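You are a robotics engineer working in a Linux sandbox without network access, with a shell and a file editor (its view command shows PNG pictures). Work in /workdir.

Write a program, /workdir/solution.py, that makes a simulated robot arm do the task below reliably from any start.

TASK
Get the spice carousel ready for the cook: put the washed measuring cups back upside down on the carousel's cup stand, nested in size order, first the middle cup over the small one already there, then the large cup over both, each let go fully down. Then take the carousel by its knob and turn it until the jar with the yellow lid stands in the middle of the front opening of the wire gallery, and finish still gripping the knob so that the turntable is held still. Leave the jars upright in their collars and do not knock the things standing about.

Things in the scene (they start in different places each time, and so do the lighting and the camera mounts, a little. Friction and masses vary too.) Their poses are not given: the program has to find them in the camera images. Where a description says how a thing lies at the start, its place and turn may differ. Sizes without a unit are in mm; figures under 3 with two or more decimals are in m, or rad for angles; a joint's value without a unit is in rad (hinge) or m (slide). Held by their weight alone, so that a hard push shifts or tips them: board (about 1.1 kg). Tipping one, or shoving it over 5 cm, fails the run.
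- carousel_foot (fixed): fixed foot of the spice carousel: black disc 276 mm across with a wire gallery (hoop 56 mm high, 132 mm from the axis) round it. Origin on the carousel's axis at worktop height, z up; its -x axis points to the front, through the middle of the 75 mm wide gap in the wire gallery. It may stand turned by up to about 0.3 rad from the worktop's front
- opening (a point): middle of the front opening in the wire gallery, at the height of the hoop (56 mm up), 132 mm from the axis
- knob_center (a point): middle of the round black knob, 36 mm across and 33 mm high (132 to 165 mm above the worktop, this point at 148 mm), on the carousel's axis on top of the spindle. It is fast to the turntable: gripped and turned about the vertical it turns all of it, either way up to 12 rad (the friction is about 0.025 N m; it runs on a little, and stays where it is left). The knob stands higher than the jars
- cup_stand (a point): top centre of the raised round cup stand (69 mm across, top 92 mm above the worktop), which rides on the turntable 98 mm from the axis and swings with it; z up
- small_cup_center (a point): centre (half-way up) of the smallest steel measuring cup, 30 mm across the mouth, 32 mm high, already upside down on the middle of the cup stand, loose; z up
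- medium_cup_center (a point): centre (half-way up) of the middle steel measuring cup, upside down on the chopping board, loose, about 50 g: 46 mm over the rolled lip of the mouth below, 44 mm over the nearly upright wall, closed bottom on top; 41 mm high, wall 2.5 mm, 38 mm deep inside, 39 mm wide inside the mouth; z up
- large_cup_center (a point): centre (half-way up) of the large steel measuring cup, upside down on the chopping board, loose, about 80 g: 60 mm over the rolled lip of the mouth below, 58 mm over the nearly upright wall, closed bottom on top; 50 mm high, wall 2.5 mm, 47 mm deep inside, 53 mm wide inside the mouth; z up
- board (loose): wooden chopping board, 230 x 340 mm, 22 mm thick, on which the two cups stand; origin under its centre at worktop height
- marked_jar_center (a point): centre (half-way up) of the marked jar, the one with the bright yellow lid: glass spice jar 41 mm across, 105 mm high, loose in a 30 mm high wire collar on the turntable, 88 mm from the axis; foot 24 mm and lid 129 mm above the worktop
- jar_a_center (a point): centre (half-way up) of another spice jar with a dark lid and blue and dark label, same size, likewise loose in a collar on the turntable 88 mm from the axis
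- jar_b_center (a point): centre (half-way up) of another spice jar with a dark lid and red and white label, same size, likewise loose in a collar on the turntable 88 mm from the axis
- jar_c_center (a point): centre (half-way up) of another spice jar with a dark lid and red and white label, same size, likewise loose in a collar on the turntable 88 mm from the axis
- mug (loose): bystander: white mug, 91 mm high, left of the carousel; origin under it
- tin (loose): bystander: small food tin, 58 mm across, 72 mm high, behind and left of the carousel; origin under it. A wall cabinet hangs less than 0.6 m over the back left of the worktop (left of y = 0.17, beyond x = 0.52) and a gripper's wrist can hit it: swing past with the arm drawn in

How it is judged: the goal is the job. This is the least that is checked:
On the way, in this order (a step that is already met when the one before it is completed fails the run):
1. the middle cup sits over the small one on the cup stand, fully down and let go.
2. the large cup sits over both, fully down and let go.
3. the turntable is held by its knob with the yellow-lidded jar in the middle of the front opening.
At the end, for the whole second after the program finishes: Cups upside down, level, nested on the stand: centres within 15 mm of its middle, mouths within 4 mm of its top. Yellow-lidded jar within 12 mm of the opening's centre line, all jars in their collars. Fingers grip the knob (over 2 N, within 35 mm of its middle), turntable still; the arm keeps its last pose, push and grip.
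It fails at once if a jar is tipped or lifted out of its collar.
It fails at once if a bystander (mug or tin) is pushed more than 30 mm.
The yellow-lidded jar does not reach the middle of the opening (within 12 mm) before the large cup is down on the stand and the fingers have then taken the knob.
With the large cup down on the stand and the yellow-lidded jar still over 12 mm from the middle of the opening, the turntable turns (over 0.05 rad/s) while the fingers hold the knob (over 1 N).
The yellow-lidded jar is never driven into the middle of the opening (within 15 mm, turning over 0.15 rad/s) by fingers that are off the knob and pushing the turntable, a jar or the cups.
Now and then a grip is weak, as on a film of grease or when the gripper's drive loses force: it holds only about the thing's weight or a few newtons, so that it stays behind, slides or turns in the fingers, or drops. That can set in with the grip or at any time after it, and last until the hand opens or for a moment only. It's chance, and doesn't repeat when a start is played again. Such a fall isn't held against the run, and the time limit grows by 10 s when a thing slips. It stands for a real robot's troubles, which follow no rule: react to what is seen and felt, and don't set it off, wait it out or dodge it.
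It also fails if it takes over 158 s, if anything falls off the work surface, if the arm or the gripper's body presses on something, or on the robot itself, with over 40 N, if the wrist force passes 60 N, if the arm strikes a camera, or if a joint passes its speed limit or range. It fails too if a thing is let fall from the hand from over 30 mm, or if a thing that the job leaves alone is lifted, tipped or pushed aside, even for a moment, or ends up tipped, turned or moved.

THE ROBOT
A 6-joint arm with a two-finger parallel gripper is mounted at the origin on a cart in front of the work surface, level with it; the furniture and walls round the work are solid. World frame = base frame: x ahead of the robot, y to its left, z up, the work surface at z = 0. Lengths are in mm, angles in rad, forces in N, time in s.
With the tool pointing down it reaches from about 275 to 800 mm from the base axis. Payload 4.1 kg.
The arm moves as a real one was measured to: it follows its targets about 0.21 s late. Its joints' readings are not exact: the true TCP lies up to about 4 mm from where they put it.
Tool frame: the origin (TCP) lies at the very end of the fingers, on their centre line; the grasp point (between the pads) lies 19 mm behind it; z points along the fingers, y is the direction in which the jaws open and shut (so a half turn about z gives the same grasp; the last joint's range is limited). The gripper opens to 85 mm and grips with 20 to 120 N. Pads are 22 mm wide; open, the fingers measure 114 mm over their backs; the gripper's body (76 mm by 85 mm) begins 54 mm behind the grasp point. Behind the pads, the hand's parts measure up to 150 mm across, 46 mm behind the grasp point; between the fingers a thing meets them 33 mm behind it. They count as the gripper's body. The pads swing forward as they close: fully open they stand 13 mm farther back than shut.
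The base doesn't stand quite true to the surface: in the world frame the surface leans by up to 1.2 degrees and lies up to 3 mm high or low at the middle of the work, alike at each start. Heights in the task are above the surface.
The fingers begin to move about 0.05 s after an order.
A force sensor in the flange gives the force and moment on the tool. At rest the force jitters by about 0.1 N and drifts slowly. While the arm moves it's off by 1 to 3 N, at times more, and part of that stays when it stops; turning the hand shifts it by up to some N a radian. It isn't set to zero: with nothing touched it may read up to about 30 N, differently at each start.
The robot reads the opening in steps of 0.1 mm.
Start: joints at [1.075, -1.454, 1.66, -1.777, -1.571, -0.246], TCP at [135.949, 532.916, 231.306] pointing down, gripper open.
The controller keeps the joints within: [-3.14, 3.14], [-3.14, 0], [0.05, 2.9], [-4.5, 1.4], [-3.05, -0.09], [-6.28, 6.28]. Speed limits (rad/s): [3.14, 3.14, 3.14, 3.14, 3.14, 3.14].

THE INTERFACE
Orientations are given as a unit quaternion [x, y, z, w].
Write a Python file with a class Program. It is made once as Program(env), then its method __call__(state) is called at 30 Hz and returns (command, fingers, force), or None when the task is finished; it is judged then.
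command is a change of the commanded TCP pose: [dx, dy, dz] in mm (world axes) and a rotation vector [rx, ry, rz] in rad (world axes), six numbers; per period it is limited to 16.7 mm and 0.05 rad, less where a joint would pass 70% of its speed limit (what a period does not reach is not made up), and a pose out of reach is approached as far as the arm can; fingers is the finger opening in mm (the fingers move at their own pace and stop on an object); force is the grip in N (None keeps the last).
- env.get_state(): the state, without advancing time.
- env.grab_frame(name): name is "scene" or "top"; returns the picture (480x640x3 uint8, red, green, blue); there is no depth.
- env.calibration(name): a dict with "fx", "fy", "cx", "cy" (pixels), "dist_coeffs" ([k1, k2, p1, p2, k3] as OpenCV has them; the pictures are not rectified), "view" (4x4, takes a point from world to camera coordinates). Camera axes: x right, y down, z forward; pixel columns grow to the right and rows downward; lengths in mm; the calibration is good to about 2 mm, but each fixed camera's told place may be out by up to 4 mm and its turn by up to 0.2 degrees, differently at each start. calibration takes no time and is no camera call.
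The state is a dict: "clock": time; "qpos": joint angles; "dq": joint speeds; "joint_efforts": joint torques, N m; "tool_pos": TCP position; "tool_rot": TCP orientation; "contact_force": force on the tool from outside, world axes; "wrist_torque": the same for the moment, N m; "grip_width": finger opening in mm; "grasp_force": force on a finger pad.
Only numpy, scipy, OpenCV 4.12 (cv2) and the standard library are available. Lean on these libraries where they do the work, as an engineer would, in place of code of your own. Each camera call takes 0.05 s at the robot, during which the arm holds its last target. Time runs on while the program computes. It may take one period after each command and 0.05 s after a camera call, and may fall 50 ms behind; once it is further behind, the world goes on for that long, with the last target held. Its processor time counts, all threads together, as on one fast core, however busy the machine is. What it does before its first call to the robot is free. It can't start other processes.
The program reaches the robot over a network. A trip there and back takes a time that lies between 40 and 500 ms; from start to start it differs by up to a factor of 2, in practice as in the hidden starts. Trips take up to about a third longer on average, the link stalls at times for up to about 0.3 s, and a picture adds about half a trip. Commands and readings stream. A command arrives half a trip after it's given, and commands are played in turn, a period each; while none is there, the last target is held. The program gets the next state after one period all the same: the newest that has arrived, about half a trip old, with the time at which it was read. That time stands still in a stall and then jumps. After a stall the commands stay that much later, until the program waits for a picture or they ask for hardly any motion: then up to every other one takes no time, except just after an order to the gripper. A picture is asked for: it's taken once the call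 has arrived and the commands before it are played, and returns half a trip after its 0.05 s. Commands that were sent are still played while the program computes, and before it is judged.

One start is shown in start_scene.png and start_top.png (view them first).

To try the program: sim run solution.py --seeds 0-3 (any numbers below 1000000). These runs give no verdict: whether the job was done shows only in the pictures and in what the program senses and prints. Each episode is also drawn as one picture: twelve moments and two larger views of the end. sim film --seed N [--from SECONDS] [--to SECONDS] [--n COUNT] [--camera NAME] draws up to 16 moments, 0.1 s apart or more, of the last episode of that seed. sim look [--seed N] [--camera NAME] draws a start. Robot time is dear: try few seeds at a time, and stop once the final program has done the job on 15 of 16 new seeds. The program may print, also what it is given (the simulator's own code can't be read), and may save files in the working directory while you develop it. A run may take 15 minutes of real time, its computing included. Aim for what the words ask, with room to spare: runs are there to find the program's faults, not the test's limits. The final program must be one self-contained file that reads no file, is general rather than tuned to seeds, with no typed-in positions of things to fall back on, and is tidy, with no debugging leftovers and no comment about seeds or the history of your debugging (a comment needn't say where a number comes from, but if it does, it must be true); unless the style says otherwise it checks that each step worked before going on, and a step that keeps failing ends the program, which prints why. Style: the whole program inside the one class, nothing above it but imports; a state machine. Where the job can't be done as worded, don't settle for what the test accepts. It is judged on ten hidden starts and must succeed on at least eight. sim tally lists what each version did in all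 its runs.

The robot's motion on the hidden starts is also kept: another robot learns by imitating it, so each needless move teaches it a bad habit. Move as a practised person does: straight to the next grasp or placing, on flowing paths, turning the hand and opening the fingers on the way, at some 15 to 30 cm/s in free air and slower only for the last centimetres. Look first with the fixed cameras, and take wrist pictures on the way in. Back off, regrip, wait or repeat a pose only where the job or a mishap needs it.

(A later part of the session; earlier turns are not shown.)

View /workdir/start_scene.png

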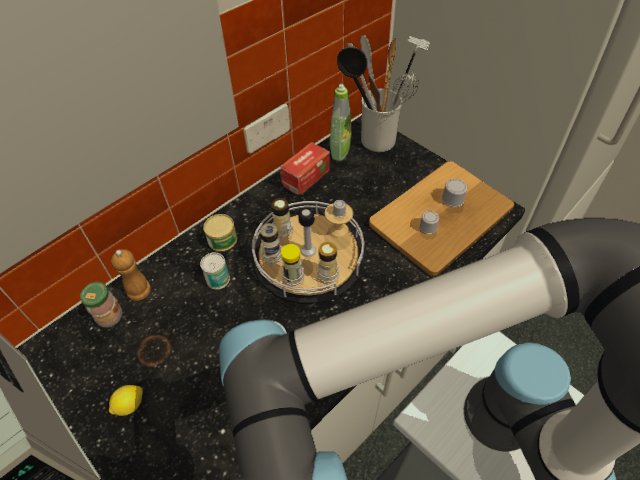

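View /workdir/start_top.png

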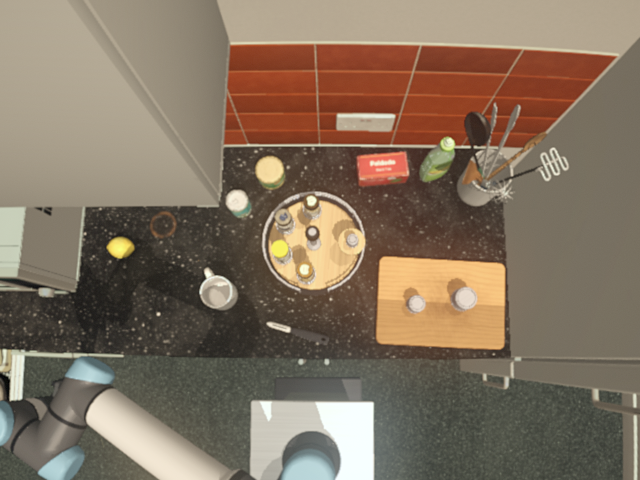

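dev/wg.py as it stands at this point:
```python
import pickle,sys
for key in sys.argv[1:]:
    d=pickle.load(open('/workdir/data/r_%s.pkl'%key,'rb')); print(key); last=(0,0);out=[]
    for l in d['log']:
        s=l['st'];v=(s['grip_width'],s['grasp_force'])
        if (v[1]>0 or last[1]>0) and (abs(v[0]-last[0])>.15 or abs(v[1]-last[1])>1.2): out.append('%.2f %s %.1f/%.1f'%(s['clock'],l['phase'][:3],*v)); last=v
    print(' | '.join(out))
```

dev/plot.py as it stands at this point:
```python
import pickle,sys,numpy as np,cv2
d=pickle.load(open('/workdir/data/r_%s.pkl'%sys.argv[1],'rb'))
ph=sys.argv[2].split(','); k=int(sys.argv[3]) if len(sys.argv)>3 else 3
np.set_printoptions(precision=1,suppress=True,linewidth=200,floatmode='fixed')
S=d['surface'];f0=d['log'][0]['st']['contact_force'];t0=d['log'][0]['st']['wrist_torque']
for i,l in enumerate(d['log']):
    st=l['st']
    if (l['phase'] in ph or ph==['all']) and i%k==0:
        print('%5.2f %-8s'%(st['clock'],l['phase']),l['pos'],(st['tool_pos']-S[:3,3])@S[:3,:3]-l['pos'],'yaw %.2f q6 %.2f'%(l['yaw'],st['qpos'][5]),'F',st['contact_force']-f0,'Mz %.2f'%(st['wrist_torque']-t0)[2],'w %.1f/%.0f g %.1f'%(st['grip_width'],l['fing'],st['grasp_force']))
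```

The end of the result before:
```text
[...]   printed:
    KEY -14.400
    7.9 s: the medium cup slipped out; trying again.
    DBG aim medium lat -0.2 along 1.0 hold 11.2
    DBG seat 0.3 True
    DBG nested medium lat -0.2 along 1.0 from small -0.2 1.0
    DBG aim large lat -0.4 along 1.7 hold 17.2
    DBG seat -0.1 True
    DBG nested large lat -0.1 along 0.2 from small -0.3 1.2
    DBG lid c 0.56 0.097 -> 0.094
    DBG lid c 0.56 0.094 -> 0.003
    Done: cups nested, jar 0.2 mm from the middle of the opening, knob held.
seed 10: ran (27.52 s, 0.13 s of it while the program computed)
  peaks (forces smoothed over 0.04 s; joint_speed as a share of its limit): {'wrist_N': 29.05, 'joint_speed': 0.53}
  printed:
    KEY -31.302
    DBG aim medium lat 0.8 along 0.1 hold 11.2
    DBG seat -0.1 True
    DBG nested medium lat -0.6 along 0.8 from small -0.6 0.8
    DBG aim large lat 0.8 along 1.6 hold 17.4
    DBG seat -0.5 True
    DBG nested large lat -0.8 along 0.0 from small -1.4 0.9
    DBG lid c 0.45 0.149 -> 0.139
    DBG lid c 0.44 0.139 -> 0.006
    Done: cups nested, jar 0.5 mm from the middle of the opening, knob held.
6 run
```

```bash
cd /workdir/dev; cat > ph.py <<'E'
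import pickle,sys,numpy as np,itertools
for key in sys.argv[1:]:
    d=pickle.load(open('/workdir/data/r_%s.pkl'%key,'rb'));o=[];prev=None
    for ph,g in itertools.groupby(d['log'],lambda l:l['phase']):
        g=list(g);F=np.array([l['st']['contact_force'] for l in g])
        if ph in('aim','take_knob') or prev is None: prev=F[-1] if ph=='aim' else np.median(F[-25:-12],0) if len(F)>25 else F[0]
        o.append('%s %.1f(%.0fN)'%(ph,g[0]['st']['clock'],np.linalg.norm(F-prev,axis=1).max()))
    print(key,' '.join(o))
E
python3 ph.py -17.682 -45.469 -40.652 -19.564 -14.400 -31.302; python3 wg.py -14.400; python3 plot.py -14.400 all 5 | awk '$1>5 && $1<15';  python3 plot.py -40.652 turn,check 8; ls -t ../pics | head -3
```

```bash
cd /workdir; cp $(ls -t pics/film_*_9.png | head -1) pics/p.png
```

View /workdir/pics/p.png

```text
-17.682 fetch 0.0(6N) grip_cup 6.7(4N) carry 7.3(4N) aim 9.3(3N) enter 9.8(3N) seat 12.3(2N) release 13.8(15N) fetch 14.2(18N) carry 16.8(4N) aim 19.1(2N) enter 19.6(2N) seat 22.1(2N) release 23.6(16N) take_knob 24.1(18N) turn 26.4(9N) check 28.8(8N)
-45.469 fetch 0.0(9N) grip_cup 5.9(2N) carry 6.5(5N) aim 8.1(2N) enter 8.6(1N) seat 10.9(2N) release 12.7(9N) fetch 13.1(11N) carry 15.9(5N) aim 18.5(2N) enter 19.0(2N) seat 21.3(2N) release 22.8(3N) take_knob 23.3(4N) turn 25.5(13N) check 28.5(12N)
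-40.652 fetch 0.0(7N) grip_cup 6.4(1N) carry 7.0(6N) aim 8.9(2N) enter 9.4(2N) seat 11.8(3N) release 14.1(10N) fetch 14.5(12N) carry 17.0(5N) aim 19.3(2N) enter 19.8(1N) seat 22.2(2N) release 24.4(9N) take_knob 24.8(11N) turn 27.0(29N) check 31.9(5N)
-19.564 fetch 0.0(9N) grip_cup 5.6(1N) carry 6.1(4N) aim 7.7(3N) enter 8.2(2N) seat 10.3(2N) release 11.6(14N) fetch 12.0(14N) carry 14.7(6N) aim 17.2(3N) enter 17.7(1N) seat 19.8(2N) release 21.1(15N) take_knob 21.6(15N) turn 23.7(5N) check 25.6(2N)
-14.400 fetch 0.0(6N) grip_cup 6.0(6N) carry 6.7(3N) look_for_cup 7.9(3N) fetch 8.4(3N) grip_cup 11.1(2N) carry 11.8(4N) aim 13.3(3N) enter 13.8(2N) seat 16.3(2N) release 17.7(12N) fetch 18.1(15N) carry 20.9(4N) aim 23.5(3N) enter 23.9(2N) seat 26.4(3N) release 28.0(11N) take_knob 28.4(11N) turn 30.7(13N) check 32.1(11N)
-31.302 fetch 0.0(4N) grip_cup 5.6(2N) carry 6.1(7N) aim 7.6(2N) enter 8.1(1N) seat 10.2(1N) release 11.6(11N) fetch 12.0(12N) carry 14.6(5N) aim 17.0(3N) enter 17.5(1N) seat 19.6(2N) release 21.3(9N) take_knob 21.7(8N) turn 23.8(29N) check 25.2(15N)
-14.400
6.64 gri 45.8/9.1 | 6.67 car 45.4/20.1 | 6.84 car 44.0/4.7 | 6.88 car 43.7/14.5 | 6.93 car 43.9/5.2 | 6.97 car 44.0/1.5 | 7.61 car 43.8/0.1 | 7.63 car 40.7/0.0 | 11.78 car 43.6/21.7 | 18.01 rel 43.6/22.9 | 18.48 fet 44.1/1.6 | 18.51 fet 48.3/0.0 | 21.68 car 57.9/21.9 | 28.81 tak 58.5/6.5 | 28.84 tak 62.6/0.0 | 31.51 tur 35.2/28.1
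 5.11 fetch    [ 474.5 -249.0   66.1] [-10.0 112.2 127.2] yaw -2.34 q6 -0.13 F [-3.6 -1.2  0.9] Mz 0.13 w 70.0/70 g 0.0
 5.28 fetch    [ 474.5 -249.2   41.4] [ -5.3  68.8 137.1] yaw -2.37 q6 -0.10 F [-3.5 -2.5 -0.2] Mz 0.16 w 70.0/70 g 0.0
 5.44 fetch    [ 474.5 -249.2   33.0] [ -1.9  31.8 120.9] yaw -2.39 q6 -0.07 F [-3.5 -1.6 -0.6] Mz 0.13 w 70.0/70 g 0.0
 5.60 fetch    [ 474.5 -249.2   33.0] [-0.0 10.8 86.1] yaw -2.39 q6 -0.03 F [-3.7 -2.8  0.6] Mz 0.15 w 70.0/70 g 0.0
 5.78 fetch    [ 474.5 -249.2   33.0] [ 0.4  2.2 45.1] yaw -2.39 q6 0.01 F [-3.7 -2.4 -0.8] Mz 0.14 w 70.0/70 g 0.0
 5.93 fetch    [ 474.5 -249.2   33.0] [ 0.2  0.4 18.5] yaw -2.39 q6 0.05 F [-4.7 -1.1 -0.1] Mz 0.17 w 70.0/0 g 0.0
 6.10 grip_cup [ 474.5 -249.2   33.0] [0.0 0.1 5.1] yaw -2.39 q6 0.06 F [-4.0 -1.1 -0.6] Mz 0.16 w 70.0/0 g 0.0
 6.28 grip_cup [ 474.5 -249.2   33.0] [-0.0  0.0  1.0] yaw -2.39 q6 0.07 F [-4.2 -1.4 -0.6] Mz 0.14 w 70.0/0 g 0.0
 6.43 grip_cup [ 474.5 -249.2   33.0] [-0.0  0.0  0.2] yaw -2.39 q6 0.07 F [-4.3 -1.4 -0.4] Mz 0.13 w 70.0/0 g 0.0
 6.61 grip_cup [ 474.5 -249.2   33.0] [-0.0  0.0  0.0] yaw -2.39 q6 0.07 F [-4.2 -1.4 -0.4] Mz 0.15 w 50.7/0 g 0.0
 6.77 carry    [ 474.5 -249.2   38.3] [ 0.1 -0.1 -5.1] yaw -2.39 q6 0.07 F [-4.5 -1.1  2.8] Mz 0.16 w 45.4/0 g 20.1
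 6.93 carry    [ 475.4 -248.2   59.4] [ -0.9  -1.0 -26.4] yaw -2.39 q6 0.07 F [-4.0 -1.6  0.2] Mz 0.14 w 43.9/0 g 5.2
 7.11 carry    [ 480.6 -242.6   96.1] [ -6.0  -6.7 -63.1] yaw -2.39 q6 0.07 F [-4.1 -1.6 -0.3] Mz 0.16 w 44.0/0 g 1.0
 7.27 carry    [ 495.4 -226.1  136.3] [ -21.0  -23.1 -103.0] yaw -2.39 q6 0.07 F [-4.4 -1.4 -1.0] Mz 0.14 w 44.0/0 g 1.0
 7.44 carry    [ 520.1 -198.9  163.7] [ -45.6  -50.2 -125.2] yaw -2.39 q6 0.07 F [-4.8 -1.3 -1.2] Mz 0.16 w 44.0/0 g 0.9
 7.61 carry    [ 549.8 -166.0  176.0] [ -74.4  -82.2 -120.2] yaw -2.39 q6 0.07 F [-5.3 -0.7 -1.2] Mz 0.15 w 43.8/0 g 0.1
 7.78 carry    [ 572.6 -140.8  179.7] [ -92.0 -102.7  -92.2] yaw -2.39 q6 0.09 F [-5.4 -1.5 -0.7] Mz 0.16 w 18.1/0 g 0.0
 7.94 look_for_cup [ 575.4 -137.7  180.1] [-81.7 -92.1 -55.6] yaw -2.39 q6 0.12 F [-5.2 -1.1 -0.8] Mz 0.16 w 0.0/85 g 0.0
 8.10 look_for_cup [ 575.4 -137.7  180.1] [-61.2 -69.7 -27.3] yaw -2.39 q6 0.18 F [-5.3 -2.2 -0.0] Mz 0.15 w 0.0/85 g 0.0
 8.28 look_for_cup [ 575.4 -137.7  180.1] [-32.6 -38.0  -9.5] yaw -2.39 q6 0.25 F [-3.6 -2.2 -0.2] Mz 0.15 w 0.0/85 g 0.0
 8.44 fetch    [ 574.7 -138.5  180.1] [-10.0 -12.1  -2.7] yaw -2.39 q6 0.31 F [-3.8 -1.2 -1.2] Mz 0.13 w 0.6/85 g 0.0
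 9.38 fetch    [ 567.5 -146.4  180.2] [ 8.0  8.7 -0.1] yaw -2.39 q6 0.34 F [-4.4 -1.1 -0.6] Mz 0.16 w 85.0/85 g 0.0
 9.53 fetch    [ 548.8 -166.9  178.7] [26.7 29.2  1.4] yaw -2.39 q6 0.34 F [-4.4 -1.3 -0.2] Mz 0.15 w 85.0/85 g 0.0
 9.71 fetch    [ 520.4 -198.0  169.9] [55.0 60.2 10.2] yaw -2.39 q6 0.34 F [-4.4 -1.3 -0.3] Mz 0.15 w 85.0/85 g 0.0
 9.87 fetch    [ 494.7 -226.2  145.9] [80.0 87.7 34.2] yaw -2.39 q6 0.33 F [-3.8 -1.5  0.3] Mz 0.15 w 85.0/70 g 0.0
10.04 fetch    [ 480.9 -241.3  106.0] [87.3 95.7 74.1] yaw -2.39 q6 0.32 F [-4.7 -0.6 -0.1] Mz 0.15 w 85.0/70 g 0.0
10.21 fetch    [ 477.4 -245.1   65.7] [ 75.0  81.7 112.9] yaw -2.39 q6 0.28 F [-4.1  0.1  0.6] Mz 0.13 w 85.0/70 g 0.0
10.38 fetch    [ 477.1 -245.5   41.2] [ 50.9  54.5 129.7] yaw -2.39 q6 0.21 F [-3.6 -1.1 -0.2] Mz 0.14 w 71.7/70 g 0.0
10.54 fetch    [ 477.1 -245.5   33.0] [ 26.4  27.1 117.2] yaw -2.39 q6 0.15 F [-4.8 -1.4  1.1] Mz 0.16 w 70.0/70 g 0.0
10.71 fetch    [ 477.1 -245.5   33.0] [10.3  9.3 82.1] yaw -2.39 q6 0.10 F [-5.0 -2.4 -1.5] Mz 0.16 w 70.0/70 g 0.0
10.88 fetch    [ 477.1 -245.5   33.0] [ 3.2  2.1 44.3] yaw -2.39 q6 0.09 F [-3.3 -2.3  0.2] Mz 0.14 w 70.0/70 g 0.0
11.04 fetch    [ 477.1 -245.5   33.0] [ 0.8  0.4 17.0] yaw -2.39 q6 0.08 F [-4.6 -0.6 -1.5] Mz 0.15 w 70.0/0 g 0.0
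11.21 grip_cup [ 477.1 -245.5   33.0] [0.2 0.1 4.5] yaw -2.39 q6 0.08 F [-4.3 -1.3 -0.9] Mz 0.13 w 70.0/0 g 0.0
11.38 grip_cup [ 477.1 -245.5   33.0] [0.0 0.0 1.0] yaw -2.39 q6 0.08 F [-4.2 -1.6 -0.2] Mz 0.15 w 70.0/0 g 0.0
11.53 grip_cup [ 477.1 -245.5   33.0] [0.0 0.0 0.2] yaw -2.39 q6 0.08 F [-4.2 -1.3  0.1] Mz 0.14 w 70.0/0 g 0.0
11.71 grip_cup [ 477.1 -245.5   33.0] [0.0 0.0 0.0] yaw -2.39 q6 0.08 F [-4.5 -1.4 -0.2] Mz 0.15 w 50.7/0 g 0.0
11.88 carry    [ 477.1 -245.4   38.3] [ 0.1 -0.1 -5.1] yaw -2.39 q6 0.08 F [-4.4 -1.3  1.7] Mz 0.17 w 43.6/0 g 21.9
12.04 carry    [ 478.0 -244.5   59.0] [ -0.8  -1.0 -25.8] yaw -2.39 q6 0.08 F [-4.5 -1.5  1.7] Mz 0.13 w 43.6/0 g 21.9
12.21 carry    [ 482.8 -239.2   95.1] [ -5.6  -6.4 -62.0] yaw -2.39 q6 0.08 F [-4.7 -1.6  1.9] Mz 0.15 w 43.6/0 g 21.9
12.38 carry    [ 497.1 -223.5  135.4] [ -20.0  -21.9 -102.0] yaw -2.39 q6 0.08 F [-4.4 -0.8 -0.7] Mz 0.14 w 43.6/0 g 21.6
12.53 carry    [ 521.2 -197.0  163.3] [ -44.2  -48.3 -125.4] yaw -2.39 q6 0.08 F [-4.4 -1.6 -1.7] Mz 0.15 w 43.6/0 g 21.6
12.71 carry    [ 550.8 -164.6  175.9] [ -72.7  -79.9 -120.5] yaw -2.39 q6 0.08 F [-4.2 -1.4 -2.3] Mz 0.15 w 43.6/0 g 21.6
12.87 carry    [ 579.6 -132.9  177.7] [ -97.2 -107.5  -92.9] yaw -2.39 q6 0.09 F [-5.1 -1.8 -0.8] Mz 0.15 w 43.6/0 g 21.6
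13.03 carry    [ 598.2 -112.5  172.8] [-103.6 -115.5  -50.9] yaw -2.39 q6 0.12 F [-5.1 -1.0 -1.1] Mz 0.16 w 43.6/0 g 21.6
13.21 carry    [ 602.9 -107.3  160.1] [-86.1 -96.6  -6.6] yaw -2.39 q6 0.18 F [-6.2 -4.0  0.1] Mz 0.15 w 43.6/0 g 21.6
13.38 aim      [ 602.9 -107.3  157.2] [-58.9 -66.6  13.1] yaw -2.39 q6 0.25 F [-5.3 -2.0 -0.6] Mz 0.15 w 43.6/0 g 21.6
13.54 aim      [ 602.9 -107.3  157.2] [-31.4 -36.0  18.6] yaw -2.39 q6 0.33 F [-4.3 -0.3 -0.2] Mz 0.14 w 43.6/0 g 21.6
13.71 aim      [ 602.9 -107.3  157.2] [-11.4 -13.3  15.7] yaw -2.39 q6 0.37 F [-3.8 -1.5 -0.6] Mz 0.14 w 43.6/0 g 21.6
14.64 enter    [ 602.6 -107.1  155.3] [ 0.3 -0.2  1.8] yaw -2.39 q6 0.40 F [-4.3 -1.4 -0.6] Mz 0.16 w 43.6/0 g 21.6
14.81 enter    [ 602.2 -106.8  143.9] [ 0.7 -0.6 13.2] yaw -2.39 q6 0.40 F [-4.4 -1.4 -0.6] Mz 0.15 w 43.6/0 g 21.6
14.97 enter    [ 602.1 -106.7  134.5] [ 0.8 -0.6 22.6] yaw -2.39 q6 0.40 F [-4.3 -1.6 -0.8] Mz 0.15 w 43.6/0 g 21.6
27.86 turn     [564.7  11.2 138.5] [ 0.8 -0.9  0.4] yaw -3.96 q6 2.17 F [ 19.0 -19.3  -4.7] Mz -0.21 w 35.2/0 g 26.2
28.12 turn     [565.3  10.5 138.8] [ 0.2 -0.2  0.1] yaw -3.89 q6 2.17 F [ 19.0 -19.5  -4.8] Mz -0.19 w 35.2/0 g 26.2
28.39 turn     [565.5  10.3 138.9] [ 0.1 -0.2  0.0] yaw -3.75 q6 2.17 F [ 14.9 -16.1  -4.3] Mz -0.22 w 35.2/0 g 25.9
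28.66 turn     [565.7  10.0 139.0] [ 0.1 -0.1  0.0] yaw -3.56 q6 2.12 F [ 5.5 -9.0 -3.5] Mz -0.16 w 35.2/0 g 25.6
28.93 turn     [565.8   9.9 139.0] [ 0.1 -0.1  0.0] yaw -3.33 q6 2.02 F [ 2.4 -6.9 -1.7] Mz -0.13 w 35.2/0 g 25.7
29.19 turn     [565.9   9.8 139.1] [ 0.0 -0.0  0.0] yaw -3.08 q6 1.87 F [-0.6 -4.1 -0.7] Mz -0.12 w 35.2/0 g 25.8
29.46 turn     [565.9   9.8 139.1] [-0.0 -0.0 -0.0] yaw -2.80 q6 1.66 F [-2.3 -2.3  1.8] Mz -0.12 w 35.2/0 g 26.0
29.73 turn     [565.8   9.8 139.1] [-0.0 -0.0  0.0] yaw -2.51 q6 1.42 F [-3.6 -3.6  1.5] Mz -0.11 w 35.2/0 g 26.2
29.99 turn     [565.8   9.8 139.1] [-0.1 -0.0 -0.0] yaw -2.22 q6 1.16 F [-4.9 -2.8  3.1] Mz -0.12 w 35.2/0 g 26.4
30.26 turn     [565.7   9.7 139.1] [-0.1 -0.0 -0.0] yaw -1.93 q6 0.87 F [-4.7 -3.3  3.8] Mz -0.12 w 35.2/0 g 26.5
30.52 turn     [565.6   9.7 139.1] [-0.1 -0.0 -0.0] yaw -1.67 q6 0.58 F [-4.8 -4.1  3.4] Mz -0.11 w 35.2/0 g 26.5
30.79 turn     [565.5   9.6 139.1] [-0.0 -0.1  0.0] yaw -1.43 q6 0.29 F [-4.6 -4.0  2.6] Mz -0.11 w 35.2/0 g 26.3
31.06 turn     [565.5   9.5 139.1] [-0.0 -0.1 -0.0] yaw -1.22 q6 0.02 F [-2.9 -4.5  1.9] Mz -0.13 w 35.2/0 g 26.2
31.32 turn     [565.4   9.5 139.1] [-0.0 -0.1 -0.0] yaw -1.07 q6 -0.24 F [-2.7 -4.3  1.7] Mz -0.11 w 35.2/0 g 26.0
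31.59 turn     [565.4   9.4 139.1] [-0.0 -0.1 -0.0] yaw -0.97 q6 -0.46 F [-1.0 -4.4  0.4] Mz -0.10 w 35.2/0 g 25.8
31.86 turn     [565.4   9.3 139.1] [ 0.0 -0.0  0.0] yaw -0.93 q6 -0.65 F [-0.6 -3.8  0.2] Mz -0.09 w 35.2/0 g 25.8
32.12 check    [565.4   9.3 139.1] [-0.0 -0.0 -0.0] yaw -0.93 q6 -0.79 F [ 0.8 -3.5  0.9] Mz -0.08 w 35.2/0 g 25.8
film_25_10.png
film_25_9.png
film_25_8.png
```

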